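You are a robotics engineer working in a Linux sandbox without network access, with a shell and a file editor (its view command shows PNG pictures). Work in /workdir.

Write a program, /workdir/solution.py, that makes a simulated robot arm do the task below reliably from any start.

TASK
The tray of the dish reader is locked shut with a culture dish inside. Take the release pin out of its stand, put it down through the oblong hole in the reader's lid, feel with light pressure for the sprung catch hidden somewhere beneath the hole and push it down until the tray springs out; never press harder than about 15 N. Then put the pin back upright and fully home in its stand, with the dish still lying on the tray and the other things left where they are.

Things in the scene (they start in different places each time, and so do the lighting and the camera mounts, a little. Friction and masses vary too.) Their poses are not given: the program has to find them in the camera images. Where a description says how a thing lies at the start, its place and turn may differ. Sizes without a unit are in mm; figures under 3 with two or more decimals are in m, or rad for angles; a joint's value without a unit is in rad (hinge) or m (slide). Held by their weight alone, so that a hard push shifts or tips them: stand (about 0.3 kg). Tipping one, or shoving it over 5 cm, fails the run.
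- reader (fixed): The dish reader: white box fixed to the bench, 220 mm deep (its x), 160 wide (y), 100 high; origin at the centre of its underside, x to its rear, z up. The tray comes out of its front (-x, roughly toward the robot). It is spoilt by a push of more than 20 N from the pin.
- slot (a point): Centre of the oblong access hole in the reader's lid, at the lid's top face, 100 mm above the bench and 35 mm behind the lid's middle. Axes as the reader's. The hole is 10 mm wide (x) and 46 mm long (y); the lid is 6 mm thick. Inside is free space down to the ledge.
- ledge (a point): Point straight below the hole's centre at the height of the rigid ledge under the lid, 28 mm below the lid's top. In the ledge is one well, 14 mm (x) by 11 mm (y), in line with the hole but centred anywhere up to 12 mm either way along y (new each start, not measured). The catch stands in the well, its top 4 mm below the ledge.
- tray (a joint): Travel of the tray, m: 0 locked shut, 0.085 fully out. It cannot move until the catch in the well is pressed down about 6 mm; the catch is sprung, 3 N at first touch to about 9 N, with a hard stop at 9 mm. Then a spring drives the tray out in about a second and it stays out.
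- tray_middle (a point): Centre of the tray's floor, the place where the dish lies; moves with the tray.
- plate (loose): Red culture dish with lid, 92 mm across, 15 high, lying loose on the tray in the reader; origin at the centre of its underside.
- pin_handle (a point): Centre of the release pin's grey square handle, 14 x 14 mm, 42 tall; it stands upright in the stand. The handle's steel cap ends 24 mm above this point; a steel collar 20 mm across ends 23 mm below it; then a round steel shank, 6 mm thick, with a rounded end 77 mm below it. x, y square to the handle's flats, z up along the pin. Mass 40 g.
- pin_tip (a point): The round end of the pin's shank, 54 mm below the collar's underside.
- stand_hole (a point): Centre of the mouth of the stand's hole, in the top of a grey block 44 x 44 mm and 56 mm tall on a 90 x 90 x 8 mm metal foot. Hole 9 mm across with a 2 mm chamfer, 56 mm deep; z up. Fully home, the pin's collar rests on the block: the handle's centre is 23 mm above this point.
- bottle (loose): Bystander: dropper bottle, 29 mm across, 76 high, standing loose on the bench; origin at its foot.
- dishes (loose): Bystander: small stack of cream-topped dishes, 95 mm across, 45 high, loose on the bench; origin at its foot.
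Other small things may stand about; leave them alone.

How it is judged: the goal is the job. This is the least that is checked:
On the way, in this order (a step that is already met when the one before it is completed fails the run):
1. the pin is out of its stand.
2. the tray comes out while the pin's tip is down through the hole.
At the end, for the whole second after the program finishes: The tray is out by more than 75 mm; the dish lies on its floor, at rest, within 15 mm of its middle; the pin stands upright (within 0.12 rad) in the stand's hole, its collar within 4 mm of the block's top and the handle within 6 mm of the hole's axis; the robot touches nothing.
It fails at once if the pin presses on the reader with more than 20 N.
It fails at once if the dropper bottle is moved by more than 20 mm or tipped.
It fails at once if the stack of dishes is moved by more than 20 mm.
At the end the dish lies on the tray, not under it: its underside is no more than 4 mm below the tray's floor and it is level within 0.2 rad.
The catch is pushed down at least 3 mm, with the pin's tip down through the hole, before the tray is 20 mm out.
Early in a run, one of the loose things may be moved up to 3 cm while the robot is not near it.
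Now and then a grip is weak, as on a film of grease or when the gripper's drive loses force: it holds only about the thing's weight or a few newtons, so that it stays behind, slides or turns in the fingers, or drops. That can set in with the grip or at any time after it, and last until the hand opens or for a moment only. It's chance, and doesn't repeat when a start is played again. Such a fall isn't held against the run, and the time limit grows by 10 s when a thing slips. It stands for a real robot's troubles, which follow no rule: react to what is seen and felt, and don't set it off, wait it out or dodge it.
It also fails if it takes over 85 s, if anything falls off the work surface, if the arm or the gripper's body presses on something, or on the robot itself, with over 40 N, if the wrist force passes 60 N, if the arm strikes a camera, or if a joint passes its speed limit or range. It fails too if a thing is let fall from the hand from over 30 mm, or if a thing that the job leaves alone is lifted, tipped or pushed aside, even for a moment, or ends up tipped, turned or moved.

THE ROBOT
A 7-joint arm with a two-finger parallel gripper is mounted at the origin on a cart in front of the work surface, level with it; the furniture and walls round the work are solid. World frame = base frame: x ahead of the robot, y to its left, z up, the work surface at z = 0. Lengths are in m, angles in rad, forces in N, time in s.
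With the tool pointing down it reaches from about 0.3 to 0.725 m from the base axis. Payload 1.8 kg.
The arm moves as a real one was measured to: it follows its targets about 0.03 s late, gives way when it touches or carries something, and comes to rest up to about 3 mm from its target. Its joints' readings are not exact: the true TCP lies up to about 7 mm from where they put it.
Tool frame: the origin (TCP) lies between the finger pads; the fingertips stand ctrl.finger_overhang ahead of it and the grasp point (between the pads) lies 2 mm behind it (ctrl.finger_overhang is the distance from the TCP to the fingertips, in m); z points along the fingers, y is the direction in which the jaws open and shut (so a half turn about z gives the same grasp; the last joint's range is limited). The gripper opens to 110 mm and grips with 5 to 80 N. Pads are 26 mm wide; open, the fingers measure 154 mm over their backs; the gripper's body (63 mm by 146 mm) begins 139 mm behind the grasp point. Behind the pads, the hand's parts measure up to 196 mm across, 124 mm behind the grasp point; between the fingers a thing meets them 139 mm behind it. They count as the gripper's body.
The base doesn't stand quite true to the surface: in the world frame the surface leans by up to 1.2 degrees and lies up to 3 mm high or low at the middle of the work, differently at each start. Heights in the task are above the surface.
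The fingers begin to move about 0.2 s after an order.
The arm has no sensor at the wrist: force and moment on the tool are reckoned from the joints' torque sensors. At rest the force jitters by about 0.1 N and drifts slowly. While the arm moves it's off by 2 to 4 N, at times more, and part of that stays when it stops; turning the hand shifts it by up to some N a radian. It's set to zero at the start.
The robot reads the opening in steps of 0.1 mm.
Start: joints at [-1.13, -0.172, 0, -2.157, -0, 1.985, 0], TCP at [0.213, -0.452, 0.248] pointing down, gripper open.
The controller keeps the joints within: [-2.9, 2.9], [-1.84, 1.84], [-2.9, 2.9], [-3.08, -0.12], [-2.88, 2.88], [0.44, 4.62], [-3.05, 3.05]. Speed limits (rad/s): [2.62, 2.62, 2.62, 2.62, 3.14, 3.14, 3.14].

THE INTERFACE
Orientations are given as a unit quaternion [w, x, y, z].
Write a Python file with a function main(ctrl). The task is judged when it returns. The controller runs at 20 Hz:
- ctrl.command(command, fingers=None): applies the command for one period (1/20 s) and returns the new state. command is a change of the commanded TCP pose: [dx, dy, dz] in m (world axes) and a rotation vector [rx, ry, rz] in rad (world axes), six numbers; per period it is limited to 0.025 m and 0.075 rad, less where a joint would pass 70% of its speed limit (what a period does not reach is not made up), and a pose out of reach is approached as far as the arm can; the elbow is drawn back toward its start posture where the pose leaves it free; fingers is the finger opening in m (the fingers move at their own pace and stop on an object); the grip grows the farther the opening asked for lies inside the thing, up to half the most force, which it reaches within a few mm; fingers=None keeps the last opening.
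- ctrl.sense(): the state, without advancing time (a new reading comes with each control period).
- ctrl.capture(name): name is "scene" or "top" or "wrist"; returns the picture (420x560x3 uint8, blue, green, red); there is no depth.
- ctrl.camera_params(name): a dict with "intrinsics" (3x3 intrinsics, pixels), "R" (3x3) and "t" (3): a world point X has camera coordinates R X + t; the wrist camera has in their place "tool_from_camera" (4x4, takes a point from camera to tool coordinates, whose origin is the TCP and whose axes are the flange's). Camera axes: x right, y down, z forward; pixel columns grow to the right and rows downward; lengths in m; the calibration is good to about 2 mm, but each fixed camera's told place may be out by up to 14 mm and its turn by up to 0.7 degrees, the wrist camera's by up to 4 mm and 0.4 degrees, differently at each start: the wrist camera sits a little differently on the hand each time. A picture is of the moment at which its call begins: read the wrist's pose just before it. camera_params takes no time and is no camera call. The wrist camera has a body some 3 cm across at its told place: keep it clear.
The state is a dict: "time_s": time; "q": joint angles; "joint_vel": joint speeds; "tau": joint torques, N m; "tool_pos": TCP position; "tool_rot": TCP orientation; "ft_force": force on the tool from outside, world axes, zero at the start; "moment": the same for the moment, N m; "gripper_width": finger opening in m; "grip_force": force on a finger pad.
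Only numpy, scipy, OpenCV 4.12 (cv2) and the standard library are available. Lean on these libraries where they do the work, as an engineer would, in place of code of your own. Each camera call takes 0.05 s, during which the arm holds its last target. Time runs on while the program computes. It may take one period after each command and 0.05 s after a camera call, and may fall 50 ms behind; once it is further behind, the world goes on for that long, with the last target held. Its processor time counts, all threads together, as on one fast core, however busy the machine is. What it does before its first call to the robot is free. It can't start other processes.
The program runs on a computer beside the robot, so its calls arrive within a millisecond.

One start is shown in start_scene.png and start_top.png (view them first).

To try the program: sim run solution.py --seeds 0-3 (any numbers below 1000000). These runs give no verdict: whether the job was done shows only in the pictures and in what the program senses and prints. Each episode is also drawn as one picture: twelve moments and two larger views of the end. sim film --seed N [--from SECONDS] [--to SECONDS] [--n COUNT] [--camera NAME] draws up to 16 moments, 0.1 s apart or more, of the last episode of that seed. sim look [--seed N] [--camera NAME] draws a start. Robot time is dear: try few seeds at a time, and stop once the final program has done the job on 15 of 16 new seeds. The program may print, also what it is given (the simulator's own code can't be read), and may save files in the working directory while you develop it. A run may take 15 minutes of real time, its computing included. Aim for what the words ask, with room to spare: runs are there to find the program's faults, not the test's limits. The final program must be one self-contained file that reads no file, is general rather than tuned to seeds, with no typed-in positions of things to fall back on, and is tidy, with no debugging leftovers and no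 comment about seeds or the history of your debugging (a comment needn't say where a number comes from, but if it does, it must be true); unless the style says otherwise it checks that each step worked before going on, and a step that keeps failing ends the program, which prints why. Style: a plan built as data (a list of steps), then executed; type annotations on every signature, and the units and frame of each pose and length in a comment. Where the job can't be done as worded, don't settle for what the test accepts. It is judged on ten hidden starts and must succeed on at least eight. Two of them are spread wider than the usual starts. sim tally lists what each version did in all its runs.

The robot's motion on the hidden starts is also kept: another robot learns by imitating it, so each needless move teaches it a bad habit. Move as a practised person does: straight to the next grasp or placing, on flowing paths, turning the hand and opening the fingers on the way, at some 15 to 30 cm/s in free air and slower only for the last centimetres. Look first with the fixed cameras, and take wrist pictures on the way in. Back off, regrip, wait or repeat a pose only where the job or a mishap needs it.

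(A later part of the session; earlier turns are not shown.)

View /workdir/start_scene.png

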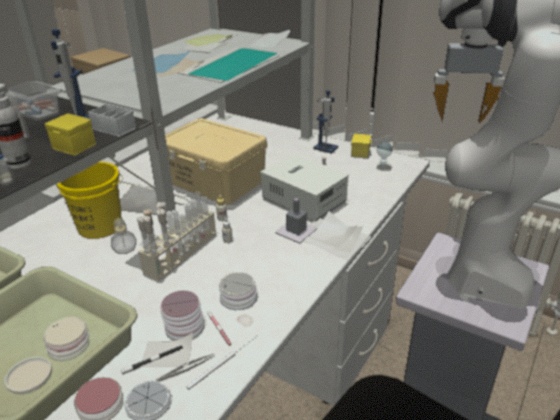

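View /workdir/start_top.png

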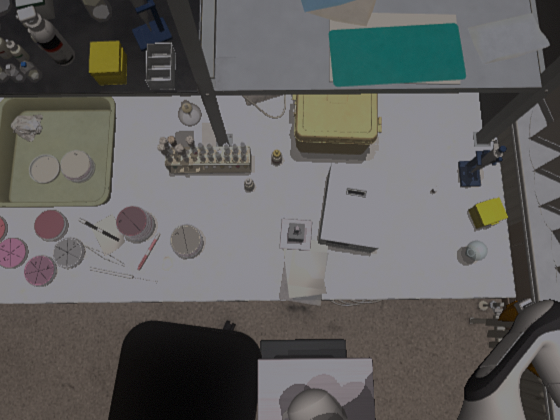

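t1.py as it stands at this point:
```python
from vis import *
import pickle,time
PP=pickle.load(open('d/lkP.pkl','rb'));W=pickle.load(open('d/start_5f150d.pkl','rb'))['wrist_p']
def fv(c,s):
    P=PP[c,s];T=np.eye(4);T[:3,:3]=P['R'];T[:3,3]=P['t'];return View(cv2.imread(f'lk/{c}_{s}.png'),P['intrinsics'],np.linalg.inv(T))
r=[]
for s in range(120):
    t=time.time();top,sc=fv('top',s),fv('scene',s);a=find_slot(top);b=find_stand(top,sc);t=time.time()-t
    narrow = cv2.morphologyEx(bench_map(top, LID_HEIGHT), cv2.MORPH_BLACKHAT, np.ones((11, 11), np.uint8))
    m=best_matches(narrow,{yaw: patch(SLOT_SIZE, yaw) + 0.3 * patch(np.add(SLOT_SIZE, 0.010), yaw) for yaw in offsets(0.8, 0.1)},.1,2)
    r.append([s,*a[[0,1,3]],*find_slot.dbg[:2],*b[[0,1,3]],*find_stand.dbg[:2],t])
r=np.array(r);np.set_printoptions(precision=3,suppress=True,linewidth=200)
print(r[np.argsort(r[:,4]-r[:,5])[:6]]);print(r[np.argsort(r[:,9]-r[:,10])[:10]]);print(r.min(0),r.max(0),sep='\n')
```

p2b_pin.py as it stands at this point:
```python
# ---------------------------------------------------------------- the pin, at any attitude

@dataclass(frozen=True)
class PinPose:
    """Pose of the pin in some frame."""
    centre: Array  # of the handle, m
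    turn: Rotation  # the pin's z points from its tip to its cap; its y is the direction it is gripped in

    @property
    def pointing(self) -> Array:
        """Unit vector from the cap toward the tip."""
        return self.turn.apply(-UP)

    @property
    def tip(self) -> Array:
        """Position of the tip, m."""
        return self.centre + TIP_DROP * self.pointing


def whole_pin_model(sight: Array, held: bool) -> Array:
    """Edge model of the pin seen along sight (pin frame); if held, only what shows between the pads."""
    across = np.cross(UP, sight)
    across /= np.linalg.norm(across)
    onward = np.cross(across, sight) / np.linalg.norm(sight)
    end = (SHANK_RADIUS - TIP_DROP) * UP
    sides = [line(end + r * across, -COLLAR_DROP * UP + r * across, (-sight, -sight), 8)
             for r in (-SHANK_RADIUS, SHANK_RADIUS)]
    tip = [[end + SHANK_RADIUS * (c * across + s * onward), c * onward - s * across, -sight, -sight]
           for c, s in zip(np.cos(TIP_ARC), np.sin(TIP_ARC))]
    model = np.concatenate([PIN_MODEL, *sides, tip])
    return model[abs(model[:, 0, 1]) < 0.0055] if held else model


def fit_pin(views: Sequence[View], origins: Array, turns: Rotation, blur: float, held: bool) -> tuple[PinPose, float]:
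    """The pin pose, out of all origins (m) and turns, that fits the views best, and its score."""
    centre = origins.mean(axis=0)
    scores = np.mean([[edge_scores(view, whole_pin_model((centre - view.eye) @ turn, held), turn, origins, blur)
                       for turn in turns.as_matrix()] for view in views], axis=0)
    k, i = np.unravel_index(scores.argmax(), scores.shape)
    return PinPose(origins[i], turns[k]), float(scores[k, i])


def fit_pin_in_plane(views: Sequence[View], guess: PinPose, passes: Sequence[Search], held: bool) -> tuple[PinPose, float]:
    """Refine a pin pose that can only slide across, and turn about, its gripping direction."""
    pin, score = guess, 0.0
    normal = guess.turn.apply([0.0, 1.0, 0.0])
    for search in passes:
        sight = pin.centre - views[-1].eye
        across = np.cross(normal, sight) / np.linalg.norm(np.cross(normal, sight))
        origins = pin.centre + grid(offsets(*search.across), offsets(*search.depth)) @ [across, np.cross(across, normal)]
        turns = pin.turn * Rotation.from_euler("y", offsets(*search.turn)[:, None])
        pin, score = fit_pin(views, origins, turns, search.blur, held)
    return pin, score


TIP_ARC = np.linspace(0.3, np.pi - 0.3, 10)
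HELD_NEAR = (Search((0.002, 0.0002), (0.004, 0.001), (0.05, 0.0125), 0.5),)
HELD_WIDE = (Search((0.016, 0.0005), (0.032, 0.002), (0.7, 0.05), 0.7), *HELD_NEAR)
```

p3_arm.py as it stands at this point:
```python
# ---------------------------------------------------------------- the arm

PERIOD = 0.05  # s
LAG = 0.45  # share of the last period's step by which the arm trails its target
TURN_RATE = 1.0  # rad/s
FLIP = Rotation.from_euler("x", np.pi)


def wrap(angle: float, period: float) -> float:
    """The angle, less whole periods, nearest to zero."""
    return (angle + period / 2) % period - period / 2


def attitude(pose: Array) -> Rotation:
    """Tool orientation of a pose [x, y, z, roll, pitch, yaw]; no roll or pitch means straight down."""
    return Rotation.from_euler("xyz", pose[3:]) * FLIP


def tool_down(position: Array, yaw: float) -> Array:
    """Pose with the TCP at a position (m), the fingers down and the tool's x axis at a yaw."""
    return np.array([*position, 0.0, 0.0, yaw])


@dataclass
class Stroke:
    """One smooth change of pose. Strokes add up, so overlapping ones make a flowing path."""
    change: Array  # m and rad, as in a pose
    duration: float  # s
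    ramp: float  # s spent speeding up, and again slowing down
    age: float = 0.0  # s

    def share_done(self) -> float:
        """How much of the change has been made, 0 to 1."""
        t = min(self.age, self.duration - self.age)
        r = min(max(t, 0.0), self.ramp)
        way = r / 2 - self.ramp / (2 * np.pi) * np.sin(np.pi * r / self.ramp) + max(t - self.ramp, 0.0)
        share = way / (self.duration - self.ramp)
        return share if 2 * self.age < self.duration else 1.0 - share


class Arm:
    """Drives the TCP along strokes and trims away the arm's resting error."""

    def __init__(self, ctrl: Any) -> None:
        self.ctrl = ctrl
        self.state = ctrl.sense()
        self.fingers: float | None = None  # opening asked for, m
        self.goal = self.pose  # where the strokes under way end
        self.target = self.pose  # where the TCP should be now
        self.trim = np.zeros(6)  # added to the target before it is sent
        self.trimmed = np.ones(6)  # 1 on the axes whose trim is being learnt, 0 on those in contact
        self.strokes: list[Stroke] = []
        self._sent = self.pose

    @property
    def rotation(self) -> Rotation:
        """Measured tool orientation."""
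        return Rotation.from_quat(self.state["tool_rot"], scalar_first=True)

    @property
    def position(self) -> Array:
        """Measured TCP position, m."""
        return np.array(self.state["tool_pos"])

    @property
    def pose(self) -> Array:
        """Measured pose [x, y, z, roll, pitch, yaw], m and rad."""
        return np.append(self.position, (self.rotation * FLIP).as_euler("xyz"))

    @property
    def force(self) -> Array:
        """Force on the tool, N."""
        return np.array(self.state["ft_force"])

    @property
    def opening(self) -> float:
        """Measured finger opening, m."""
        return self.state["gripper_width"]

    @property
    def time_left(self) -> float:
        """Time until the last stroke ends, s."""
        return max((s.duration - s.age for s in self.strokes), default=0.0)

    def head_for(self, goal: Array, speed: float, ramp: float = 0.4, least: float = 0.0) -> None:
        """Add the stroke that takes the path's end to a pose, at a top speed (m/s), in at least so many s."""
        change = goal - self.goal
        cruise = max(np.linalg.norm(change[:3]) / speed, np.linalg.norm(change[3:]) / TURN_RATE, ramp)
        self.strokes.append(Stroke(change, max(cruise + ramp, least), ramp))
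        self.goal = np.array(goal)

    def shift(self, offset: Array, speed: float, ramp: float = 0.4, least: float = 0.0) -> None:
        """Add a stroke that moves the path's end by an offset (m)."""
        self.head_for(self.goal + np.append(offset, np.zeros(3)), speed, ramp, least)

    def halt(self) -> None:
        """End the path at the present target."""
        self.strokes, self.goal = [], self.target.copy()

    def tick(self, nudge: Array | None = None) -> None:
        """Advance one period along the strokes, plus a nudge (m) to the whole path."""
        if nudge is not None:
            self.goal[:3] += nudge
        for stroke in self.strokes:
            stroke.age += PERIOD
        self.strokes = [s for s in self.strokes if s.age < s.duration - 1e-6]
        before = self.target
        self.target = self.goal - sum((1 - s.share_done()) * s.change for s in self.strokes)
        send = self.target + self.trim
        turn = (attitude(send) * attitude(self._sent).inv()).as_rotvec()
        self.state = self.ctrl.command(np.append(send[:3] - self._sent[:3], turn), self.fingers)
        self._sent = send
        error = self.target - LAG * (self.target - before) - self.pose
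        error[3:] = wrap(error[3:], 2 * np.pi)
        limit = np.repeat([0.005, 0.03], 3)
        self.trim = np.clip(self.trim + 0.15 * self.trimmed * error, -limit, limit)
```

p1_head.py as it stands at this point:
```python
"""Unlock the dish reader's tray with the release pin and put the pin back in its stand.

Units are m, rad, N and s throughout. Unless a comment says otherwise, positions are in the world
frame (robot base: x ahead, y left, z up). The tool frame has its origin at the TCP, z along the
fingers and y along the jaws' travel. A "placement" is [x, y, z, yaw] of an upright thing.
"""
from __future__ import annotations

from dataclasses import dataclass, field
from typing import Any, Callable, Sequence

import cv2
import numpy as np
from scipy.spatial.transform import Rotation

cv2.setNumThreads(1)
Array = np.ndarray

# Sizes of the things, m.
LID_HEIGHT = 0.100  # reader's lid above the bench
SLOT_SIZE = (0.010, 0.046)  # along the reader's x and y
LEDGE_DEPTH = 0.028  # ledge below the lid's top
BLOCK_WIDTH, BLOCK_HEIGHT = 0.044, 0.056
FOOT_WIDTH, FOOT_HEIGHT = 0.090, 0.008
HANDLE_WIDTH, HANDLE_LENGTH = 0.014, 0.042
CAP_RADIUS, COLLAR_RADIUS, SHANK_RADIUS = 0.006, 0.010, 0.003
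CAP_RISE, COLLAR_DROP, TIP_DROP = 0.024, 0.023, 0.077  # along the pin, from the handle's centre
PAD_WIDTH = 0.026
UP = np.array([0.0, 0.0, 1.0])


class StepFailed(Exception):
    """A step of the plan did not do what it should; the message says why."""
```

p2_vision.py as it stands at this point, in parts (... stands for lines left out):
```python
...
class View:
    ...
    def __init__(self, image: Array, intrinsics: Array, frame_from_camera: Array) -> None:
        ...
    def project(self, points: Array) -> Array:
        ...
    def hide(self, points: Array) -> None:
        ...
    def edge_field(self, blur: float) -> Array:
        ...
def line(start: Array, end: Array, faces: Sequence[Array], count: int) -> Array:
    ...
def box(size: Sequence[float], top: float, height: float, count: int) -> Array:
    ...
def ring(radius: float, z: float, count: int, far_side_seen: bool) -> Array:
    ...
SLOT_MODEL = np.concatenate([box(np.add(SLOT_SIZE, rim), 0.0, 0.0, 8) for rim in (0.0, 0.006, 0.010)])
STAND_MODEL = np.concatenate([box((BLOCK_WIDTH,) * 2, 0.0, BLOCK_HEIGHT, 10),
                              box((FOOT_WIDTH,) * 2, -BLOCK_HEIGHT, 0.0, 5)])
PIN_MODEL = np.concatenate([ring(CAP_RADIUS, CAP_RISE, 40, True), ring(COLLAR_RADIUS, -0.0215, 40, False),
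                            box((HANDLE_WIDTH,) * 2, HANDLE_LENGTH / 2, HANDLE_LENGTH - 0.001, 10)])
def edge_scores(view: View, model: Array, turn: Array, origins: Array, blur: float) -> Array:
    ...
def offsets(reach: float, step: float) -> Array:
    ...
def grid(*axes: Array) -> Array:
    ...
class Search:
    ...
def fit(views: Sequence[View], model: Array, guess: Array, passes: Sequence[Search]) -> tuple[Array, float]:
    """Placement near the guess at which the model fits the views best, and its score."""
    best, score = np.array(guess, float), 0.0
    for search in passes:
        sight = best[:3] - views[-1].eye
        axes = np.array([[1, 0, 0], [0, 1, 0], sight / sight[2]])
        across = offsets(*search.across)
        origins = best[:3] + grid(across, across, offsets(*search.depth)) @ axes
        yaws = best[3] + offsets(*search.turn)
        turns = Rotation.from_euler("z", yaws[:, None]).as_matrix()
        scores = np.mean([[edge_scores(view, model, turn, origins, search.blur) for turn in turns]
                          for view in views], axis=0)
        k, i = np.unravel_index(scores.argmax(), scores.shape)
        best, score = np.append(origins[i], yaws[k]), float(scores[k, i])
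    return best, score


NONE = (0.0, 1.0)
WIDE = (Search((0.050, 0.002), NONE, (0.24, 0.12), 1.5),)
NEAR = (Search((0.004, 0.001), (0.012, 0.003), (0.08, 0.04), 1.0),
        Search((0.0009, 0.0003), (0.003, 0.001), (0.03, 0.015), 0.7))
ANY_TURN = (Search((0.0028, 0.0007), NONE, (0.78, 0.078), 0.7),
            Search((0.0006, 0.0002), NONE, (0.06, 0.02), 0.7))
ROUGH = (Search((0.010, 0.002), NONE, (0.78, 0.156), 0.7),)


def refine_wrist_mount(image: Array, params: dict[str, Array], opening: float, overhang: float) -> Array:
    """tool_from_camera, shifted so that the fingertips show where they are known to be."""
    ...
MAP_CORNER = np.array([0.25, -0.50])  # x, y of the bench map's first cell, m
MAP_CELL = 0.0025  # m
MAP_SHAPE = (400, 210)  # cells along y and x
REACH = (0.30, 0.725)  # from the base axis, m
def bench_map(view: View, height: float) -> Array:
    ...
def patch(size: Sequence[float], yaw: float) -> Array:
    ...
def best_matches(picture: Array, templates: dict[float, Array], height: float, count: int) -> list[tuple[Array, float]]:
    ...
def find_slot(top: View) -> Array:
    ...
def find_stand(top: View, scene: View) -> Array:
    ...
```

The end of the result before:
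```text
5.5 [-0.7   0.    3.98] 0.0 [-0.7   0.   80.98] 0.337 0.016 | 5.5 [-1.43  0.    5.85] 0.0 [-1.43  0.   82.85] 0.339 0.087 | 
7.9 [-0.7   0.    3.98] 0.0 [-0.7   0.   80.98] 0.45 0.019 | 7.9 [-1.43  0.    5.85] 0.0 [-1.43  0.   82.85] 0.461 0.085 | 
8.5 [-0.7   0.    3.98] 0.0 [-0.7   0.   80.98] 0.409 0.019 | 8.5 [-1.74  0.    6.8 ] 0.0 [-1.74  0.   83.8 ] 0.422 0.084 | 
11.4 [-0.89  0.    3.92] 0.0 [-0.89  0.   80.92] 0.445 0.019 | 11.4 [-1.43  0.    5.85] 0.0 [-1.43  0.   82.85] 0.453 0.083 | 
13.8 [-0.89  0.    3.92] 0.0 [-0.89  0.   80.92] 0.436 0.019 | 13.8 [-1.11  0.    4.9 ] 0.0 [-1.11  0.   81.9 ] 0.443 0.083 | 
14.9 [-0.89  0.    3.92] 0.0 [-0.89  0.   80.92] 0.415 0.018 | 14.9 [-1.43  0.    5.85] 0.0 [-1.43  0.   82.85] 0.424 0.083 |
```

```bash
cd /workdir; cat > p2b_pin.py <<'E'
# ---------------------------------------------------------------- the pin, at any attitude

@dataclass(frozen=True)
class PinPose:
    """Pose of the pin in some frame."""
    centre: Array  # of the handle, m
    turn: Rotation  # the pin's z points from its tip to its cap; the jaws close along its y

    @property
    def pointing(self) -> Array:
        """Unit vector from the cap toward the tip."""
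        return self.turn.apply(-UP)

    @property
    def tip(self) -> Array:
        """Position of the tip, m."""
        return self.centre + TIP_DROP * self.pointing

    @property
    def slant(self) -> float:
        """For a pose in the tool frame: angle from the fingers to the pin, positive toward the camera."""
        return float(np.arctan2(self.pointing[0], self.pointing[2]))


def whole_pin_model(sight: Array, held: bool) -> Array:
    """Edge model of the pin seen along sight (pin frame); if held, only what shows between the pads."""
    across = np.cross(UP, sight)
    across /= np.linalg.norm(across)
    onward = np.cross(across, sight) / np.linalg.norm(sight)
    end = (SHANK_RADIUS - TIP_DROP) * UP
    sides = [line(end + r * across, -COLLAR_DROP * UP + r * across, (-sight, -sight), 8 if held else 24)
             for r in (-SHANK_RADIUS, SHANK_RADIUS)]
    arc = np.linspace(0.3, np.pi - 0.3, 10)
    tip = [[end + SHANK_RADIUS * (c * across + s * onward), c * onward - s * across, -sight, -sight]
           for c, s in zip(np.cos(arc), np.sin(arc))]
    model = np.concatenate([PIN_MODEL, *sides, tip])
    return model[abs(model[:, 0, 1]) < 0.0055] if held else model


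def fit_held_pin(view: View, guess: PinPose, passes: Sequence[Search]) -> tuple[PinPose, float]:
    """Pose (tool frame) and score of the pin between the pads, where it can slide and turn about the TCP.

    Here a search goes across the pin and, in depth, along it.
    """
    pin, score = guess, 0.0
    for search in passes:
        slides = grid(offsets(*search.across), np.zeros(1), offsets(*search.depth))
        origins = pin.centre + pin.turn.apply(slides)
        trials = []
        for angle in offsets(*search.turn):
            swing = Rotation.from_euler("y", angle)
            turn, swung = swing * pin.turn, swing.apply(origins)
            model = whole_pin_model(turn.inv().apply(swing.apply(pin.centre) - view.eye), held=True)
            scores = edge_scores(view, model, turn.as_matrix(), swung, search.blur)
            trials.append((PinPose(swung[scores.argmax()], turn), float(scores.max())))
        pin, score = max(trials, key=lambda trial: trial[1])
    return pin, score


AS_GRIPPED = (Search((0.003, 0.0002), NONE, (0.03, 0.01), 0.5),)
AS_BEFORE = (Search(NONE, (0.005, 0.0005), (0.04, 0.008), 0.5),)
SLIPPED = (Search((0.002, 0.001), (0.036, 0.0015), (0.66, 0.03), 0.7), *AS_BEFORE)


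E
python3 - <<'E'
s=open('p3_arm.py').read()
a=s.index('    def halt(self)')
s=s[:a]+'''    def halt(self) -> None:
        """End the path at the present target."""
        self.strokes, self.goal = [], self.target.copy()

    def brake(self) -> None:
        """Give up the path and slow smoothly to a stop."""
        ramp = 0.3
        self.strokes = [Stroke(self._velocity * ramp, 2 * ramp, ramp, age=ramp)]
        self.goal = self.target + self._velocity * ramp / 2

    def tick(self, nudge: Array | None = None, lead: float = 0.0) -> None:
        """Advance one period, and lead (s) more, along the strokes; a nudge (m) moves the whole path."""
        if nudge is not None:
            self.goal[:3] += nudge
        span, self._owed = PERIOD + lead + self._owed, 0.0
        for stroke in self.strokes:
            stroke.age += span
        self.strokes = [s for s in self.strokes if s.age < s.duration - 1e-6]
        target_before, position_before = self.target, self.position
        self.target = self.goal - sum((1 - s.share_done()) * s.change for s in self.strokes)
        self._velocity = (self.target - target_before) / span
        send = self.target + self.trim
        turn = (attitude(send) * attitude(self._sent).inv()).as_rotvec()
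        self.state = self.ctrl.command(np.append(send[:3] - self._sent[:3], turn), self.fingers)
        self._sent = send
        self.error = self.pose - (self.target - LAG * self._velocity)
        self.error[3:] = wrap(self.error[3:], 2 * np.pi)
        self.stalled = position_before[2] - self.position[2] < -0.5 * PERIOD * self._velocity[2]
        self.trim = np.clip(self.trim - 0.08 * self.trimmed * self.error, -MOST_TRIM, MOST_TRIM)
        if self.holding and self.opening < HANDLE_WIDTH / 2:
            self.holding = False
            raise StepFailed("the pin has left the fingers")

    def follow(self, until: float = 0.0) -> None:
        """Follow the strokes until they have only so many s left."""
        while self.time_left > until:
            self.tick()

    def follow_to_touch(self) -> bool:
        """Follow the strokes down; on meeting something, stop there with light pressure and say so."""
        while self.strokes:
            self.tick()
            if self.error[2] > (TOUCH_GIVE if self.stalled else 3 * TOUCH_GIVE):
                self.halt()
                self.trimmed[:3] = 0
                return True
        return False

    def picture(self, camera: str) -> tuple[Array, Array]:
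        """A picture and world_from_tool at its moment; the period it takes is made up on either side."""
        if self.strokes:
            self.tick(lead=PERIOD / 2)
            self._owed = PERIOD / 2
        world_from_tool = np.eye(4)
        world_from_tool[:3] = np.column_stack([self.rotation.as_matrix(), self.position])
        return self.ctrl.capture(camera), world_from_tool


'''
s=s.replace('''LAG = 0.45  # share of the last period's step by which the arm trails its target
''','''LAG = 0.022  # s by which the arm trails its target at the end of a period
STIFFNESS = 1900.0  # N per m by which the TCP is held above its target
TOUCH_GIVE = 0.0015  # m: held back this far, the arm is touching something
MOST_TRIM = np.repeat([0.005, 0.03], 3)  # m and rad
''')
s=s.replace('''        self._sent = self.pose
''','''        self.error = np.zeros(6)  # measured less expected pose
        self.stalled = False  # sinking at under half the pace asked for
        self.holding = False
        self._sent = self.pose
        self._velocity = np.zeros(6)  # of the target, per s
        self._owed = 0.0  # s of path still to be made up after a picture
''')
s=s.replace("def wrap(angle: float, period: float) -> float:","def wrap(angle: Any, period: float) -> Any:").replace("The angle, less","The angle (or angles), less")
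open('p3_arm.py','w').write(s)
E
cat > p4_steps.py <<'E'
# ---------------------------------------------------------------- what the robot knows, and its looks

FREE_SPEED = 0.28  # m/s
FEEL_SPEED = 0.025  # m/s, toward an expected touch
CARRY_CLEARANCE = 0.035  # pin's tip above the lid's level while it is carried, m
LOOK_HEIGHT = 0.115  # TCP above the stand's hole for the first wrist picture, m
ENTRY = 0.0115  # from the slot's centre to where the pin goes in, m
MOST_PRESS = 12.0  # N


@dataclass
class Job:
    """What is known so far. Placements are in the world frame, m and rad."""
    arm: Arm
    intrinsics: Array = field(init=False)  # of the wrist camera
    mount: Array = field(init=False)  # tool_from_camera of the wrist camera
    slot: Array = field(init=False)  # placement of the slot's centre on the lid
    stand: Array = field(init=False)  # placement of the mouth of the stand's hole
    grasp: PinPose = field(init=False)  # the held pin, tool frame
    catch_top: float = field(init=False)  # height of the unpressed catch, m
    free_force: float = field(init=False)  # upward force reading just before the pin touched down, N
    in_stand: bool = True  # the pin stands free in its stand
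    fallen: PinPose | None = None  # where the pin lies, if it was found outside its stand
    tray_out: bool = False

    @property
    def work_yaw(self) -> float:
        """Yaw of the hand at which the jaws close across the slot and the camera is on its right."""
        return self.slot[3] - np.pi / 2

    @property
    def along_slot(self) -> Array:
        """The reader's y axis."""
        return np.array([-np.sin(self.slot[3]), np.cos(self.slot[3]), 0.0])

    @property
    def tip(self) -> Array:
        """Measured position of the held pin's tip, m."""
        return self.arm.position + self.arm.rotation.apply(self.grasp.tip)

    def tip_at(self, position: Array) -> Array:
        """Tool pose that holds the pin upright with its tip at a position (m)."""
        slant = self.grasp.slant
        pose = np.array([0.0, 0.0, 0.0, 0.0, slant if abs(slant) > 0.04 else 0.0, self.work_yaw])
        pose[:3] = position - attitude(pose).apply(self.grasp.tip)
        return pose


def fixed_view(arm: Arm, camera: str) -> View:
    """World-frame view from a fixed camera."""
    params = arm.ctrl.camera_params(camera)
    camera_from_world = np.vstack([np.column_stack([params["R"], params["t"]]), [0, 0, 0, 1]])
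    return View(arm.picture(camera)[0], params["intrinsics"], np.linalg.inv(camera_from_world))


def wrist_view(job: Job) -> View:
    """World-frame view from the wrist camera, with the fingers and a held pin masked."""
    image, world_from_tool = job.arm.picture("wrist")
    view = View(image, job.intrinsics, world_from_tool @ job.mount)
    overhang, half = job.arm.ctrl.finger_overhang, job.arm.opening / 2
    outline = ((half, overhang), (half, -0.09), (half + 0.012, -0.008), (half + 0.035, -0.09))  # tool y, z, m
    parts = [np.array([[x * PAD_WIDTH / 2, side * y, z] for x in (-1, 1) for y, z in outline]) for side in (-1, 1)]
    if job.arm.holding:
        sections = ((SHANK_RADIUS, -TIP_DROP), (COLLAR_RADIUS, -COLLAR_DROP), (COLLAR_RADIUS, CAP_RISE))
        corners = [[x * r, y * r, z] for x in (-1, 1) for y in (-1, 1) for r, z in sections]
        parts.append(job.grasp.centre + job.grasp.turn.apply(corners))
    for part in parts:
        view.hide(part @ world_from_tool[:3, :3].T + world_from_tool[:3, 3])
    return view


def watch_grasp(job: Job, image: Array, most_slide: float = np.inf, most_turn: float = np.inf) -> None:
    """Update the grasp from a wrist picture; fail if the pin has slid out (m) or turned (rad) too far."""
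    view = View(image, job.intrinsics, job.mount)
    seen, score = fit_held_pin(view, job.grasp, AS_BEFORE)
    if score < 0.3 or np.linalg.norm(seen.tip - job.grasp.tip) > 0.003:
        other, other_score = fit_held_pin(view, job.grasp, SLIPPED)
        if other_score > score:
            seen = other
    print(f"  {job.arm.state['time_s']:.2f} grasp", seen.centre*1e3, round(seen.slant,3), seen.tip*1e3, round(score,3))  #DBG
    if np.linalg.norm(seen.tip - job.grasp.tip) > 0.0015:
        job.grasp = seen
    if seen.centre @ seen.pointing > most_slide or abs(seen.slant) > most_turn:
        raise StepFailed("the pin has slipped in the fingers")


def close_on_pin(job: Job, expected: PinPose) -> None:
    """Grip the handle, expected at a pose in the tool frame, and see how it sits."""
    arm = job.arm
    arm.fingers = 0.0
    for _ in range(14):
        before = arm.opening
        arm.tick()
        if arm.opening < 0.022 and before - arm.opening < 0.0003 and not arm.strokes:
            break
    if not HANDLE_WIDTH / 2 < arm.opening < 1.5 * HANDLE_WIDTH:
        raise StepFailed(f"the fingers closed to {arm.opening * 1000:.1f} mm, not on the handle")
    arm.holding, job.in_stand, job.fallen = True, False, None
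    job.grasp, _ = fit_held_pin(View(arm.picture("wrist")[0], job.intrinsics, job.mount), expected, AS_GRIPPED)
    print(f"  {arm.state['time_s']:.2f} gripped", arm.opening, arm.state['grip_force'], job.grasp.centre*1e3, job.grasp.slant, _)  #DBG


def open_fingers(arm: Arm, opening: float) -> None:
    """Let go, and wait until the pads are clear of the handle."""
    arm.holding, arm.fingers = False, opening
    for _ in range(20):
        arm.tick()
        if arm.opening > opening - 0.004:
            return
    raise StepFailed("the fingers do not open")


def pin_in_stand(job: Job, views: Sequence[View]) -> Array | None:
    """Placement of the pin's handle if the views show it at home in the stand."""
    pin, score = fit(views, PIN_MODEL, job.stand + [0.0, 0.0, COLLAR_DROP, 0.0], ANY_TURN)
    print(f"  {job.arm.state['time_s']:.2f} pin", pin, round(score,3))  #DBG
    return pin if score > 0.17 else None


def dish_in_sight(job: Job) -> float:
    """Share of the space before the reader's front in which the wrist camera sees the dish's red."""
    view = wrist_view(job)
    before_front = grid(np.linspace(-0.24, -0.15, 46), offsets(0.04, 0.002), np.array([-0.06]))  # slot frame, m
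    pixels = np.float32(view.project(job.slot[:3] + Rotation.from_euler("z", job.slot[3]).apply(before_front)))
    blue, green, red = cv2.remap(view.image, pixels[None], None, cv2.INTER_LINEAR)[0].T.astype(float)
    return float(np.mean((red > 1.25 * green + 4) & (red - green > 2 * (green - blue))))


# ---------------------------------------------------------------- the steps of the job

def survey(job: Job) -> None:
    """Correct the wrist camera's mount, and find the slot and the stand with the fixed cameras."""
    arm = job.arm
    params = arm.ctrl.camera_params("wrist")
    job.intrinsics = params["intrinsics"]
    job.mount = refine_wrist_mount(arm.picture("wrist")[0], params, arm.opening, arm.ctrl.finger_overhang)
    top = fixed_view(arm, "top")
    job.slot = find_slot(top)
    job.stand = find_stand(top, fixed_view(arm, "scene"))
    print('  survey', job.slot, job.stand, np.array(find_slot.dbg[:2]), np.array(find_stand.dbg[:2]))  #DBG


def reach_for_pin(job: Job) -> None:
    """Sweep to the stand and down round the handle, correcting the aim with two pictures on the way."""
    arm = job.arm
    arm.head_for(tool_down(job.stand[:3] + LOOK_HEIGHT * UP, job.work_yaw), FREE_SPEED, 0.6)
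    arm.follow(until=0.45)
    views: list[View] = []
    for passes, height, opening in ((WIDE + NEAR, 0.04, 0.06), (NEAR, 0.0, 0.034)):
        views.append(wrist_view(job))
        stand, score = fit(views, STAND_MODEL, job.stand, passes)
        print(f"  {arm.state['time_s']:.2f} stand", stand, round(score,3), arm.position)  #DBG
        if score < 0.2:
            raise StepFailed("the wrist camera does not show the stand")
        job.stand = stand
        arm.tick()
        pin = pin_in_stand(job, views)
        if pin is None:
            job.in_stand = False
            raise StepFailed("the pin is not in its stand")
        yaw = arm.goal[5] + wrap(pin[3] - arm.goal[5], np.pi / 2)
        arm.head_for(tool_down(pin[:3] + height * UP, yaw), 0.15, 0.45)
        arm.fingers = opening
        arm.follow(until=0.4 if height else 0.15)


def grip_pin(job: Job) -> None:
    """Close the fingers on the upright handle."""
    close_on_pin(job, PinPose(np.zeros(3), FLIP))


def draw_pin(job: Job) -> None:
    """Lift the pin straight out, making sure on the way that it comes along."""
    arm = job.arm
    start = job.tip[2]
    arm.shift((job.slot[2] + CARRY_CLEARANCE - start) * UP, 0.2, 0.5)
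    while arm.strokes and job.tip[2] < start + 0.012:
        arm.tick()
    watch_grasp(job, arm.picture("wrist")[0], most_slide=0.005, most_turn=0.12)
    while arm.strokes and job.tip[2] < job.stand[2] + 0.015:
        arm.tick()


def carry_to_slot(job: Job) -> None:
    """Carry the pin to the slot's right end, correcting the aim with two pictures on the way."""
    arm = job.arm
    arm.head_for(job.tip_at(job.slot[:3] - ENTRY * job.along_slot + CARRY_CLEARANCE * UP), FREE_SPEED, 0.6)
    arm.follow(until=0.55)
    views: list[View] = []
    for passes, height, until in ((SLOT_WIDE + NEAR, 0.018, 0.4), (NEAR, 0.009, 0.3)):
        views.append(wrist_view(job))
        slot, score = fit(views, SLOT_MODEL, job.slot, passes)
        print(f"  {arm.state['time_s']:.2f} slot", slot, round(score,3), job.tip)  #DBG
        if score < 0.3:
            raise StepFailed("the wrist camera does not show the slot")
        job.slot = slot
        arm.tick()
        watch_grasp(job, views[-1].image, most_slide=0.015, most_turn=0.12)
        arm.head_for(job.tip_at(slot[:3] - ENTRY * job.along_slot + height * UP), 0.12, 0.35)
        arm.follow(until)


def enter_slot(job: Job) -> None:
    """Lower the pin through the slot until it touches what lies beneath."""
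    arm = job.arm
    arm.shift(-(LEDGE_DEPTH + 0.025) * UP, FEEL_SPEED, 0.3)
    touched = arm.follow_to_touch()
    job.free_force = arm.force[2] - STIFFNESS * arm.error[2]
    depth = job.slot[2] - job.tip[2]
    print(f"  {arm.state['time_s']:.2f} touch", touched, depth, arm.error[:3]*1e3, arm.force)  #DBG
    if not touched or depth < LEDGE_DEPTH / 2:
        raise StepFailed("the pin did not go through the slot to the ledge")


def pressure(job: Job) -> float:
    """Downward force of the pin, N: the greater of what the arm's give and its torques tell."""
    return max(STIFFNESS * job.arm.error[2], job.arm.force[2] - job.free_force)


def gives_way(job: Job) -> bool:
    """Press where the tip stands; true, with the catch's height noted, if it sinks like the catch."""
    start = job.tip[2]
    for _ in range(20):
        job.arm.tick(-0.0007 * UP)
        if job.tip[2] < start - 0.003:
            job.catch_top = start
            return True
        if pressure(job) > 10.0:
            break
    return False


def slide_along_ledge(job: Job, end: float, ledge: float) -> bool:
    """Draw the tip lightly along the ledge (at a height, m) toward an end (m along the slot); true in the well."""
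    arm = job.arm
    way = job.along_slot * np.sign(end)
    for count in range(1, 80):
        pace = min(count / 3, 1.0) * 0.0007  # m per period
        arm.tick(pace * way + np.clip(0.5 * (arm.error[2] - TOUCH_GIVE), -0.0006, 0.0006) * UP)
        print(f"    {arm.state['time_s']:.2f} sl", (job.tip-job.slot[:3])@job.along_slot*1e3//.1/10, round((job.tip[2]-ledge)*1e3,2), (arm.error[:3]*1e3).round(1), arm.force.round(1)) if VERB else 0 #DBG
        if count % 12 == 0 or job.tip[2] < ledge - 0.002:
            watch_grasp(job, arm.picture("wrist")[0], most_turn=0.1)
        if job.tip[2] < ledge - 0.002:
            job.catch_top = ledge - WELL_DEPTH
            return True
        if arm.error[:3] @ way < -0.0045:
            arm.tick(-0.003 * way)
            return gives_way(job)
        if (job.tip - job.slot[:3]) @ way > abs(end):
            break
    return False


def feel_for_catch(job: Job) -> None:
    """Find the well: where the tip came down, or by sliding it along the ledge and, failing that, back."""
    ledge = job.tip[2]
    if ledge < job.slot[2] - LEDGE_DEPTH - WELL_DEPTH / 2 and gives_way(job):
        return
    if not any(slide_along_ledge(job, end, ledge) for end in (0.015, -0.016)):
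        raise StepFailed("no well was felt along the ledge")


def press_catch(job: Job) -> None:
    """Push the catch down and hold it while the tray is seen to run out."""
    arm = job.arm
    print(f"  {arm.state['time_s']:.2f} found at", (job.tip-job.slot[:3])@job.along_slot*1e3, (job.slot[2]-job.catch_top)*1e3)  #DBG
    travel, red, waited = 0.008, 0.0, 0
    for _ in range(70):
        if job.tip[2] > job.catch_top - travel and pressure(job) < MOST_PRESS:
            arm.tick(-0.0007 * UP)
            continue
        arm.tick()
        before, red = red, dish_in_sight(job)
        print(f"  {arm.state['time_s']:.2f} red", round(red,3), round((job.catch_top-job.tip[2])*1e3,1), round(STIFFNESS*arm.error[2],1), round(arm.force[2]-job.free_force,1))  #DBG
        waited += 1
        if before > 0.03 and red < before + 0.002 and waited > 7:
            job.tray_out = True
            return
        if waited == 9 and red < 0.03:
            travel += 0.008
        if waited > 22:
            break
    raise StepFailed("the tray did not come out")


def carry_to_stand(job: Job) -> None:
    """Lift the pin clear, carry it over and bring its tip to just above the stand's hole."""
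    arm = job.arm
    arm.trimmed[:] = 1
    if np.linalg.norm(job.tip[:2] - job.stand[:2]) < 0.005 and job.tip[2] < job.stand[2]:
        return
    top = job.slot[2] + CARRY_CLEARANCE
    arm.shift(max(top - job.tip[2], 0.0) * UP, 0.15, 0.4)
    while arm.strokes and job.tip[2] < job.slot[2] + 0.010:
        arm.tick()
    watch_grasp(job, arm.picture("wrist")[0])
    arm.head_for(job.tip_at([*job.stand[:2], top]), FREE_SPEED, 0.6)
    arm.follow(until=0.5)
    arm.head_for(job.tip_at(job.stand[:3] + 0.03 * UP), 0.15, 0.45)
    arm.follow(until=0.35)
    view = wrist_view(job)
    watch_grasp(job, view.image)
    arm.tick()
    stand, score = fit([view], STAND_MODEL, job.stand, STAND_AGAIN)
    print(f"  {arm.state['time_s']:.2f} stand", stand, round(score,3), (stand-job.stand)*1e3, job.tip)  #DBG
    if score > 0.15:
        job.stand = stand
    arm.head_for(job.tip_at(job.stand[:3] + 0.008 * UP), 0.1, 0.35)
    arm.follow(until=0.3)


def seat_pin(job: Job) -> None:
    """Feed the tip into the hole and lower the pin until its collar rests on the block."""
    arm = job.arm
    shank = TIP_DROP - COLLAR_DROP
    touched = False
    for depth, speed in ((0.012, 0.035), (shank - 0.006, 0.08), (shank + 0.020, FEEL_SPEED)):
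        tip_goal = arm.goal[2] + attitude(arm.goal).apply(job.grasp.tip)[2]
        arm.shift(min(job.stand[2] - depth - tip_goal, 0.0) * UP, speed, 0.3)
        touched = arm.follow_to_touch(until=0.3)
        arm.trimmed[:2] = 0
        if touched:
            break
    depth = job.stand[2] - job.tip[2]
    print(f"  {arm.state['time_s']:.2f} seat", touched, depth, arm.error[:3]*1e3, arm.force)  #DBG
    if not touched or depth < shank - 0.008:
        arm.shift((depth + 0.012) * UP, 0.08, 0.3)
        arm.follow()
        raise StepFailed("the pin did not go home in the stand")


def leave_pin(job: Job) -> None:
    """Let go, draw the hand back and check that the pin stands at home."""
    arm = job.arm
    arm.shift(arm.error[2] * UP, FEEL_SPEED, 0.1)
    open_fingers(arm, 0.034)
    arm.trimmed[:] = 1
    arm.shift(attitude(arm.goal).apply(-0.065 * UP), 0.15, 0.4)
    arm.follow(until=0.05)
    job.in_stand = pin_in_stand(job, [wrist_view(job)]) is not None
    if not job.in_stand:
        raise StepFailed("the pin is not seen at home in its stand")


E
cat > p6_plan.py <<'E'
# ---------------------------------------------------------------- the plan

@dataclass(frozen=True)
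class Step:
    """One step of the plan; it is skipped unless it is needed when its turn comes."""
    name: str
    act: Callable[[Job], None]
    needed: Callable[[Job], bool]


def holding(job: Job) -> bool:
    """The pin is in the hand."""
    return job.arm.holding


def locked(job: Job) -> bool:
    """The tray is still shut."""
    return not job.tray_out


def unsurveyed(job: Job) -> bool:
    """The fixed cameras have not yet found the things."""
    return not hasattr(job, "stand")


PUT_BACK = [
    Step("carry the pin to its stand", carry_to_stand, holding),
    Step("seat the pin", seat_pin, holding),
    Step("leave the pin", leave_pin, holding),
]
PLAN = [
    Step("survey the bench", survey, unsurveyed),
    Step("reach for the pin", reach_for_pin, locked),
    Step("grip the pin", grip_pin, locked),
    Step("draw the pin", draw_pin, locked),
    Step("carry the pin to the slot", carry_to_slot, locked),
    Step("enter the slot", enter_slot, locked),
    Step("feel for the catch", feel_for_catch, locked),
    Step("press the catch", press_catch, locked),
    *PUT_BACK,
]
# After a failure the pin is first returned to its stand, from the hand or from wherever it fell.
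RECOVERY = [
    *PUT_BACK,
]
MOST_TRIES = 3  # of any one step


def main(ctrl: Any) -> None:
    """Carry out the plan; after a failed step, recover and go on with what is left to do."""
    job = Job(Arm(ctrl))
    failures: Counter[str] = Counter()
    steps = list(PLAN)
    while steps:
        step = steps.pop(0)
        if not step.needed(job):
            continue
        try:
            step.act(job)
        except StepFailed as reason:
            failures[step.name] += 1
            print(f"{job.arm.state['time_s']:.1f} s: could not {step.name}: {reason}")
            job.arm.brake()
            if failures[step.name] == MOST_TRIES:
                print(f"Giving up: failed {MOST_TRIES} times to {step.name}.")
                return
            steps = RECOVERY + PLAN
    print("Done: the tray is out and the pin is back in its stand.")
E
python3 - <<'E'
import re
def sub(f,a,b):
    s=open(f).read(); assert a in s,(f,a); open(f,'w').write(s.replace(a,b))
sub('p1_head.py','from dataclasses','from collections import Counter\nfrom dataclasses')
sub('p1_head.py',"BLOCK_WIDTH, B","WELL_DEPTH = 0.004  # catch's top below the ledge\nBLOCK_WIDTH, B")
sub('p2_vision.py','ANY_TURN = ','''SLOT_WIDE = (Search((0.033, 0.0015), NONE, (0.1, 0.1), 1.5),)
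STAND_AGAIN = (Search((0.010, 0.001), NONE, (0.08, 0.04), 1.0), Search((0.0009, 0.0003), NONE, (0.03, 0.015), 0.7))
ANY_TURN = ''')
sub('p3_arm.py','''def follow_to_touch(self) -> bool:
        """Follow the strokes down; on meeting something, stop there with light pressure and say so."""
        while self.strokes:''','''def follow_to_touch(self, until: float = 0.0) -> bool:
        """Follow the strokes likewise, but on coming down on something stop there, pressing lightly, and say so."""
        while self.time_left > until:''')
E
cat > build.sh <<'E'
#!/bin/bash
cd /workdir; F="p1_head.py p2_vision.py p2b_pin.py p3_arm.py p4_steps.py $(ls p5_*.py 2>/dev/null) p6_plan.py"
cat $F | grep -v '#DBG' > solution.py
(cat $F; echo "VERB=${VERB:-0}"; [ -n "$HOOK" ] && cat $HOOK; cat devtail.py) > dev.py
cat $F > lib.py; echo VERB=0 >> lib.py
E
chmod +x build.sh; ./build.sh; python3 t1.py >/dev/null 2>&1; cp lib.py vis.py; python3 t1.py; sim run dev.py --seeds 0-1
```

```text
[[111.      0.637  -0.32    0.1     1.118   0.928   0.424   0.098  -0.384   1.107   0.879   0.145]
 [ 59.      0.627  -0.12   -0.1     1.573   1.368   0.637   0.028  -0.36    1.514   1.081   0.153]
 [ 61.      0.613  -0.125   0.1     1.596   1.362   0.608   0.107   0.      1.478   1.141   0.156]
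 [ 53.      0.605  -0.125   0.3     1.588   1.316   0.615   0.098   0.024   1.545   1.112   0.152]
 [  5.      0.643  -0.122  -0.2     1.601   1.3     0.615   0.056  -0.156   1.382   1.158   0.1  ]
 [ 94.      0.607  -0.135  -0.3     1.532   1.2     0.54    0.069   0.36    1.353   1.028   0.131]]
[[117.      0.627  -0.235  -0.1     1.603   1.106   0.504  -0.481   0.408   0.957   0.956   0.097]
 [ 30.      0.6    -0.175   0.      1.631   1.049   0.414   0.103   0.516   1.241   1.156   0.096]
 [ 21.      0.64   -0.162  -0.2     1.65    1.121   0.481   0.045   0.54    1.407   1.221   0.105]
 [ 50.      0.64   -0.107   0.3     1.628   1.12    0.453   0.249  -0.18    1.241   1.05    0.154]
 [ 65.      0.603  -0.175  -0.2     1.624   1.167   0.547   0.051   0.516   1.282   1.08    0.15 ]
 [ 24.      0.61   -0.177   0.      1.582   1.226   0.5     0.164   0.384   1.299   1.089   0.105]
 [ 90.      0.637  -0.148   0.      1.629   0.997   0.568   0.008  -0.156   1.09    0.873   0.148]
 [ 95.      0.623  -0.107  -0.1     1.559   1.136   0.481   0.075  -0.18    1.297   1.077   0.138]
 [  5.      0.643  -0.122  -0.2     1.601   1.3     0.615   0.056  -0.156   1.382   1.158   0.1  ]
 [111.      0.637  -0.32    0.1     1.118   0.928   0.424   0.098  -0.384   1.107   0.879   0.145]]
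[ 0.     0.593 -0.32  -0.3    1.118  0.846  0.397 -0.481 -0.564  0.957  0.754  0.096]
[119.      0.657  -0.092   0.3     1.697   1.368   0.637   0.296   0.54    1.708   1.221   0.189]
seed 0: stopped at 51.70 s: the program stopped with an error, or used up its computing time (51.7 s)
  peaks (forces smoothed over 0.04 s; joint_speed as a share of its limit): {'wrist_N': 13.15, 'joint_speed': 0.38}
  printed:
    Traceback (most recent call last):
      File "/workdir/dev.py", line 929, in main
        _pk.dump((r.log,r.pics,P),open(f'd/run_{h}.pkl','wb'))
        ~~~~~~~~^^^^^^^^^^^^^^^^^^^^^^^^^^^^^^^^^^^^^^^^^^^^^^
    OSError: [Errno 27] File too large
      survey [ 0.625 -0.205  0.1   -0.3  ] [0.56   0.2335 0.064  0.36  ] [1.5897 1.1796] [1.5914 1.0806]
      3.15 stand [0.5485 0.2412 0.065  0.36  ] 0.533 [0.5488 0.2115 0.1804]
      3.25 pin [0.5485 0.2407 0.088  0.652 ] 0.361
      4.00 stand [0.5485 0.2402 0.067  0.36  ] 0.502 [0.5509 0.2387 0.1386]
      4.10 pin [0.5485 0.2398 0.09   0.632 ] 0.355
      5.20 gripped 0.011868 39.998185526928864 [0.3999 0.     0.008 ] -0.02 0.31380537152290344
      5.65 grasp [ 0.4177 -0.     -0.4853] -0.036 [-2.3537  0.     76.4648] 0.355
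      7.70 slot [ 0.6245 -0.1966  0.094  -0.285 ] 0.732 [ 0.6133 -0.1681  0.1344]
      7.80 grasp [0.394  0.     0.5048] -0.012 [-0.53    0.     77.4992] 0.428
      8.15 slot [ 0.6244 -0.1965  0.095  -0.285 ] 0.493 [ 0.6205 -0.2121  0.1265]
      8.25 grasp [0.394  0.     0.5048] -0.012 [-0.53    0.     77.4992] 0.361
      10.35 touch True 0.026729123064357832 [ 0.1538 -0.0175  2.4708] [ 1.9455 -2.2464  6.3619]
      10.95 grasp [0.4    0.     0.0016] -0.004 [ 0.092  0.    77.001] 0.397
      11.35 grasp [0.394  0.     0.5048] -0.012 [-0.53    0.     77.4992] 0.404
      11.35 found at 1.1060791197726647 30.729123064357836
      12.45 red 0.0 8.8 6.3 5.3
      12.55 red 0.0 8.9 6.2 5.9
      12.65 red 0.0 8.9 6.2 5.8
      12.75 red 0.002 8.9 6.1 5.9
      12.85 red 0.011 8.9 6.1 5.8
      12.95 red 0.012 8.9 6.2 5.8
      13.05 red 0.011 8.9 6.2 5.8
      13.15 red 0.011 8.9 6.2 5.9
      13.25 red 0.011 8.9 6.2 5.9
      13.65 red 0.011 9.5 13.1 10.7
      13.75 red 0.012 9.5 13.0 10.7
      13.85 red 0.011 9.5 13.1 10.7
      13.95 red 0.013 9.5 13.1 10.8
      14.05 red 0.011 9.5 13.0 10.7
      14.15 red 0.012 9.5 13.0 10.9
      14.25 red 0.012 9.5 13.0 10.9
      14.35 red 0.012 9.5 13.1 10.9
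      14.45 red 0.012 9.5 13.0 10.9
      14.55 red 0.012 9.5 13.0 10.9
      14.65 red 0.011 9.5 13.0 10.8
      14.75 red 0.011 9.5 13.0 10.9
      14.85 red 0.012 9.5 13.1 10.9
      14.95 red 0.012 9.5 13.0 10.8
    14.9 s: could not press the catch: the tray did not come out
      15.70 grasp [0.394  0.     0.5048] -0.012 [-0.53    0.     77.4992] 0.395
      18.10 grasp [0.394  0.     0.5048] -0.012 [-0.53    0.     77.4992] 0.334
      18.20 stand [0.5481 0.2405 0.067  0.36  ] 0.344 [-0.4  0.3  0.   0. ] [0.5483 0.2397 0.0974]
      20.25 seat True 0.05528296781330548 [ 0.5633 -0.051   2.1661] [ 0.2133 -1.9178  9.9974]
      21.45 pin [ 0.5483  0.2389  0.09   -0.186 ] 0.38
      22.30 stand [0.5482 0.2406 0.065  0.36  ] 0.442 [0.5483 0.2403 0.1765]
      22.40 pin [ 0.5485  0.2392  0.088  -0.186 ] 0.388
      23.00 stand [0.5482 0.2406 0.065  0.36  ] 0.453 [0.5476 0.2397 0.1387]
      23.10 pin [ 0.5487  0.2392  0.088  -0.342 ] 0.355
      24.20 gripped 0.011868 40.19562539191611 [0. 0. 0.] -0.02 0.3052060604095459
      24.65 grasp [-1.0479  0.      3.9877] -0.012 [-1.9719  0.     80.9822] 0.293
      26.65 slot [ 0.6242 -0.1967  0.094  -0.285 ] 0.764 [ 0.6119 -0.1543  0.129 ]
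      26.75 grasp [-1.0419  0.      3.4877] -0.012 [-1.9659  0.     80.4822] 0.456
      27.10 slot [ 0.6243 -0.1965  0.093  -0.285 ] 0.533 [ 0.6201 -0.2072  0.1231]
      27.20 grasp [-1.0419  0.      3.4877] -0.012 [-1.9659  0.     80.4822] 0.4
      29.40 touch True 0.0298830589969519 [ 0.192  -0.0237  1.8168] [ 1.8241 -1.6148  4.7553]
      30.00 grasp [-1.012  0.     2.996] -0.004 [-1.32    0.     79.9954] 0.397
      30.45 grasp [-1.0419  0.      3.4877] -0.012 [-1.9659  0.     80.4822] 0.437
      30.45 found at 2.0927979625008217 33.8830589969519
      31.55 red 0.011 8.6 7.4 6.9
      31.65 red 0.007 8.8 7.2 7.4
      31.75 red 0.009 8.8 7.1 7.1
      31.85 red 0.008 8.8 7.1 7.3
      31.95 red 0.007 8.8 7.1 7.3
      32.05 red 0.01 8.8 7.1 7.2
      32.15 red 0.007 8.8 7.1 7.3
      32.25 red 0.009 8.8 7.1 7.2
      32.35 red 0.008 8.8 7.1 7.2
      32.75 red 0.008 9.6 13.7 13.1
      32.85 red 0.01 9.6 13.7 13.1
      32.95 red 0.009 9.6 13.6 13.0
      33.05 red 0.008 9.6 13.7 13.3
      33.15 red 0.008 9.6 13.6 13.3
      33.25 red 0.008 9.6 13.6 13.3
      33.35 red 0.01 9.6 13.6 13.3
      33.45 red 0.008 9.6 13.6 13.4
      33.55 red 0.009 9.6 13.6 13.3
      33.65 red 0.008 9.6 13.6 13.4
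      33.75 red 0.008 9.6 13.7 13.3
      33.85 red 0.007 9.6 13.6 13.4
      33.95 red 0.008 9.6 13.6 13.4
      34.05 red 0.007 9.6 13.6 13.5
    34.0 s: could not press the catch: the tray did not come out
      34.80 grasp [-1.0419  0.      3.4877] -0.012 [-1.9659  0.     80.4822] 0.426
      37.20 grasp [-1.0479  0.      3.9877] -0.012 [-1.9719  0.     80.9822] 0.384
      37.30 stand [0.5485 0.2406 0.065  0.36  ] 0.343 [0.3 0.  0.  0. ] [0.5481 0.2401 0.0954]
      39.45 seat True 0.05839783787570467 [0.6481 0.2445 1.5505] [ 1.9042 -0.5357  6.6728]
      40.65 pin [ 0.5487  0.239   0.088  -0.186 ] 0.39
      41.50 stand [0.5482 0.2406 0.065  0.36  ] 0.433 [0.5486 0.2402 0.1746]
      41.60 pin [ 0.5487  0.239   0.088  -0.148 ] 0.383
      42.20 stand [0.5482 0.2406 0.065  0.36  ] 0.449 [0.5478 0.2398 0.1383]
      42.30 pin [ 0.5489  0.239   0.088  -0.302 ] 0.354
      43.40 gripped 0.011868 40.21787404146835 [0. 0. 0.] -0.029999999999999995 0.2985314130783081
      43.85 grasp [-0.03    0.      0.9996] -0.03 [-2.3396  0.     77.9649] 0.32
      45.85 slot [ 0.6241 -0.1969  0.095  -0.285 ] 0.773 [ 0.6119 -0.1542  0.1274]
      45.95 grasp [-0.022   0.      0.9998] -0.022 [-1.7159  0.     77.9811] 0.435
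      46.30 slot [ 0.6241 -0.1966  0.095  -0.285 ] 0.524 [ 0.6202 -0.2074  0.1222]
      46.40 grasp [-0.022   0.      0.9998] -0.022 [-1.7159  0.     77.9811] 0.394
      48.35 touch True 0.02371654261979636 [ 0.2725 -0.1078  1.7334] [ 0.9911 -2.1492  5.2708]
      48.95 grasp [-2.  0. 11.] -0.0 [-2.  0. 88.] 0.295
      48.95 found at -6.597645005395691 27.716542619796364
      49.45 red 0.024 7.6 12.5 9.9
      49.55 red 0.025 7.6 12.5 9.8
      49.65 red 0.022 7.6 12.5 10.0
      49.75 red 0.025 7.6 12.5 10.3
      49.85 red 0.023 7.6 12.4 10.4
      49.95 red 0.025 7.6 12.5 10.6
      50.05 red 0.025 7.7 12.4 10.7
      50.15 red 0.022 7.6 12.4 10.8
      50.25 red 0.023 7.7 12.4 11.0
      50.35 red 0.023 7.6 12.4 11.1
      50.45 red 0.023 7.6 12.4 10.9
      50.55 red 0.024 7.6 12.4 10.9
      50.65 red 0.023 7.7 12.3 10.9
      50.75 red 0.024 7.7 12.4 10.8
      50.85 red 0.024 7.7 12.4 10.9
      50.95 red 0.026 7.6 12.4 10.9
      51.05 red 0.026 7.6 12.4 11.0
      51.15 red 0.026 7.6 12.4 10.7
      51.25 red 0.028 7.7 12.4 10.7
      51.35 red 0.028 7.6 12.4 10.6
      51.45 red 0.03 7.6 12.4 10.7
      51.55 red 0.026 7.6 12.4 10.7
      51.65 red 0.027 7.6 12.4 10.8
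    51.6 s: could not press the catch: the tray did not come out
    Giving up: failed 3 times to press the catch.
    id 16a5d
seed 1: ran (38.46 s, 0.06 s of it while the program computed)
  peaks (forces smoothed over 0.04 s; joint_speed as a share of its limit): {'wrist_N': 13.59, 'joint_speed': 0.4}
  printed:
      survey [ 0.605 -0.07   0.1    0.3  ] [ 0.4505  0.299   0.064  -0.18  ] [1.6319 1.0054] [1.6207 1.1914]
      3.20 stand [ 0.4572  0.2883  0.063  -0.18  ] 0.409 [0.4413 0.2713 0.1813]
      3.30 pin [ 0.4584  0.2885  0.086  -0.374 ] 0.352
      4.10 stand [ 0.4574  0.288   0.064  -0.18  ] 0.415 [0.4574 0.2902 0.1365]
      4.20 pin [ 0.4584  0.2882  0.087  -0.472 ] 0.342
      5.30 gripped 0.011868 39.994501599612704 [0.2 0.  0. ] 0.0 0.28516295552253723
      5.75 grasp [0.2 0.  0. ] 0.0 [ 0.2  0.  77. ] 0.354
      7.55 slot [ 0.6166 -0.0809  0.095   0.275 ] 0.682 [ 0.5874 -0.0325  0.1347]
      7.65 grasp [ 0.2 -0.  -0.5] 0.0 [ 0.2  0.  76.5] 0.419
      8.00 slot [ 0.6166 -0.0809  0.095   0.275 ] 0.511 [ 0.6113 -0.0864  0.1263]
      8.10 grasp [ 0.2 -0.  -0.5] 0.0 [ 0.2  0.  76.5] 0.385
      10.35 touch True 0.030004666352748746 [ 0.3245 -0.2475  2.9451] [-0.6525 -0.3201  7.9018]
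      10.65 found at -11.85390167022812 30.004666352748746
      10.90 red 0.0 3.9 12.5 11.4
      11.00 red 0.0 3.9 12.6 11.3
      11.10 red 0.0 3.9 12.6 11.4
      11.20 red 0.0 3.9 12.5 11.4
      11.30 red 0.0 3.9 12.5 11.4
      11.40 red 0.0 3.9 12.5 11.6
      11.50 red 0.0 3.9 12.5 11.6
      11.60 red 0.0 3.9 12.6 11.7
      11.70 red 0.0 3.9 12.6 11.7
      11.80 red 0.0 3.9 12.5 11.6
      11.90 red 0.0 3.9 12.5 11.7
      12.00 red 0.0 3.9 12.5 11.7
      12.10 red 0.0 3.9 12.5 11.8
      12.20 red 0.0 3.9 12.5 11.7
      12.30 red 0.0 3.9 12.5 11.9
      12.40 red 0.0 3.9 12.5 12.0
      12.50 red 0.0 3.9 12.5 12.0
      12.60 red 0.0 3.9 12.5 12.1
      12.70 red 0.0 4.0 12.4 12.3
      12.80 red 0.0 3.9 12.5 12.3
      12.90 red 0.0 3.9 12.5 12.3
      13.00 red 0.0 3.9 12.5 12.3
      13.10 red 0.0 4.0 12.4 12.4
    13.1 s: could not press the catch: the tray did not come out
      13.80 grasp [-1.8 -0.  -0.5] 0.0 [-1.8  0.  76.5] 0.303
      16.05 grasp [-1.8 -0.  -0.5] 0.0 [-1.8  0.  76.5] 0.392
      16.15 stand [ 0.4571  0.288   0.064  -0.165 ] 0.428 [-0.3  0.   0.  15. ] [0.4572 0.288  0.0945]
      18.40 seat True 0.060216747684116875 [0.1927 0.3315 2.2339] [-1.0008 -0.8675  7.5641]
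      19.60 pin [0.4571 0.2859 0.087  0.109 ] 0.345
      20.45 stand [ 0.4548  0.2869  0.063  -0.165 ] 0.47 [0.4574 0.2877 0.1725]
      20.55 pin [0.4574 0.2862 0.086  0.089 ] 0.325
      21.15 stand [ 0.4551  0.2867  0.064  -0.165 ] 0.432 [0.4565 0.2866 0.1367]
      21.25 pin [0.4572 0.2862 0.087  0.185 ] 0.333
      22.35 gripped 0.011316 39.984060473353225 [0.5999 0.     0.012 ] -0.02 0.26046863198280334
      22.80 grasp [-0.414   0.      3.4984] -0.004 [-0.722   0.     80.4978] 0.267
      24.65 slot [ 0.6166 -0.081   0.096   0.275 ] 0.693 [ 0.5979 -0.043   0.129 ]
      24.75 grasp [-0.414   0.      3.4984] -0.004 [-0.722   0.     80.4978] 0.399
      25.10 slot [ 0.6166 -0.0807  0.096   0.275 ] 0.477 [ 0.6188 -0.0924  0.1239]
      25.20 grasp [-0.414   0.      3.4984] -0.004 [-0.722   0.     80.4978] 0.368
      27.45 touch True 0.03071043448282673 [ 0.2545 -0.0723  2.2397] [-0.9064  0.8996  4.5805]
      28.30 grasp [-0.37    0.      2.5046] 0.012 [ 0.554   0.     79.4991] 0.436
      28.75 grasp [-0.386   0.      3.5016] 0.004 [-0.078  0.    80.501] 0.396
      28.75 found at 0.6043769231847655 34.710434482826734
      29.90 red 0.0 8.4 8.0 8.8
      30.00 red 0.0 8.3 8.1 8.7
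      30.10 red 0.022 8.4 8.0 9.0
      30.20 red 0.06 8.4 8.1 8.9
      30.30 red 0.061 8.4 8.0 9.0
      30.40 red 0.059 8.4 8.0 8.9
      30.50 red 0.06 8.4 8.1 9.0
      30.60 red 0.058 8.4 8.1 9.0
      31.35 grasp [-0.414   0.      3.4984] -0.004 [-0.722   0.     80.4978] 0.378
      33.60 grasp [-0.414   0.      3.4984] -0.004 [-0.722   0.     80.4978] 0.345
      33.70 stand [ 0.4564  0.2867  0.064  -0.165 ] 0.43 [1.3 0.  0.  0. ] [0.4548 0.2869 0.0945]
      35.85 seat True 0.057976853986264204 [0.5629 0.2403 1.9729] [-2.5106  0.8394  8.271 ]
      37.05 pin [0.4578 0.2856 0.087  0.321 ] 0.341
    Done: the tray is out and the pin is back in its stand.
    id a1fa2
seed 0 drawn, picture: /workdir/pics/film_7_0.png
seed 1 drawn, picture: /workdir/pics/film_7_1.png
2 run
```

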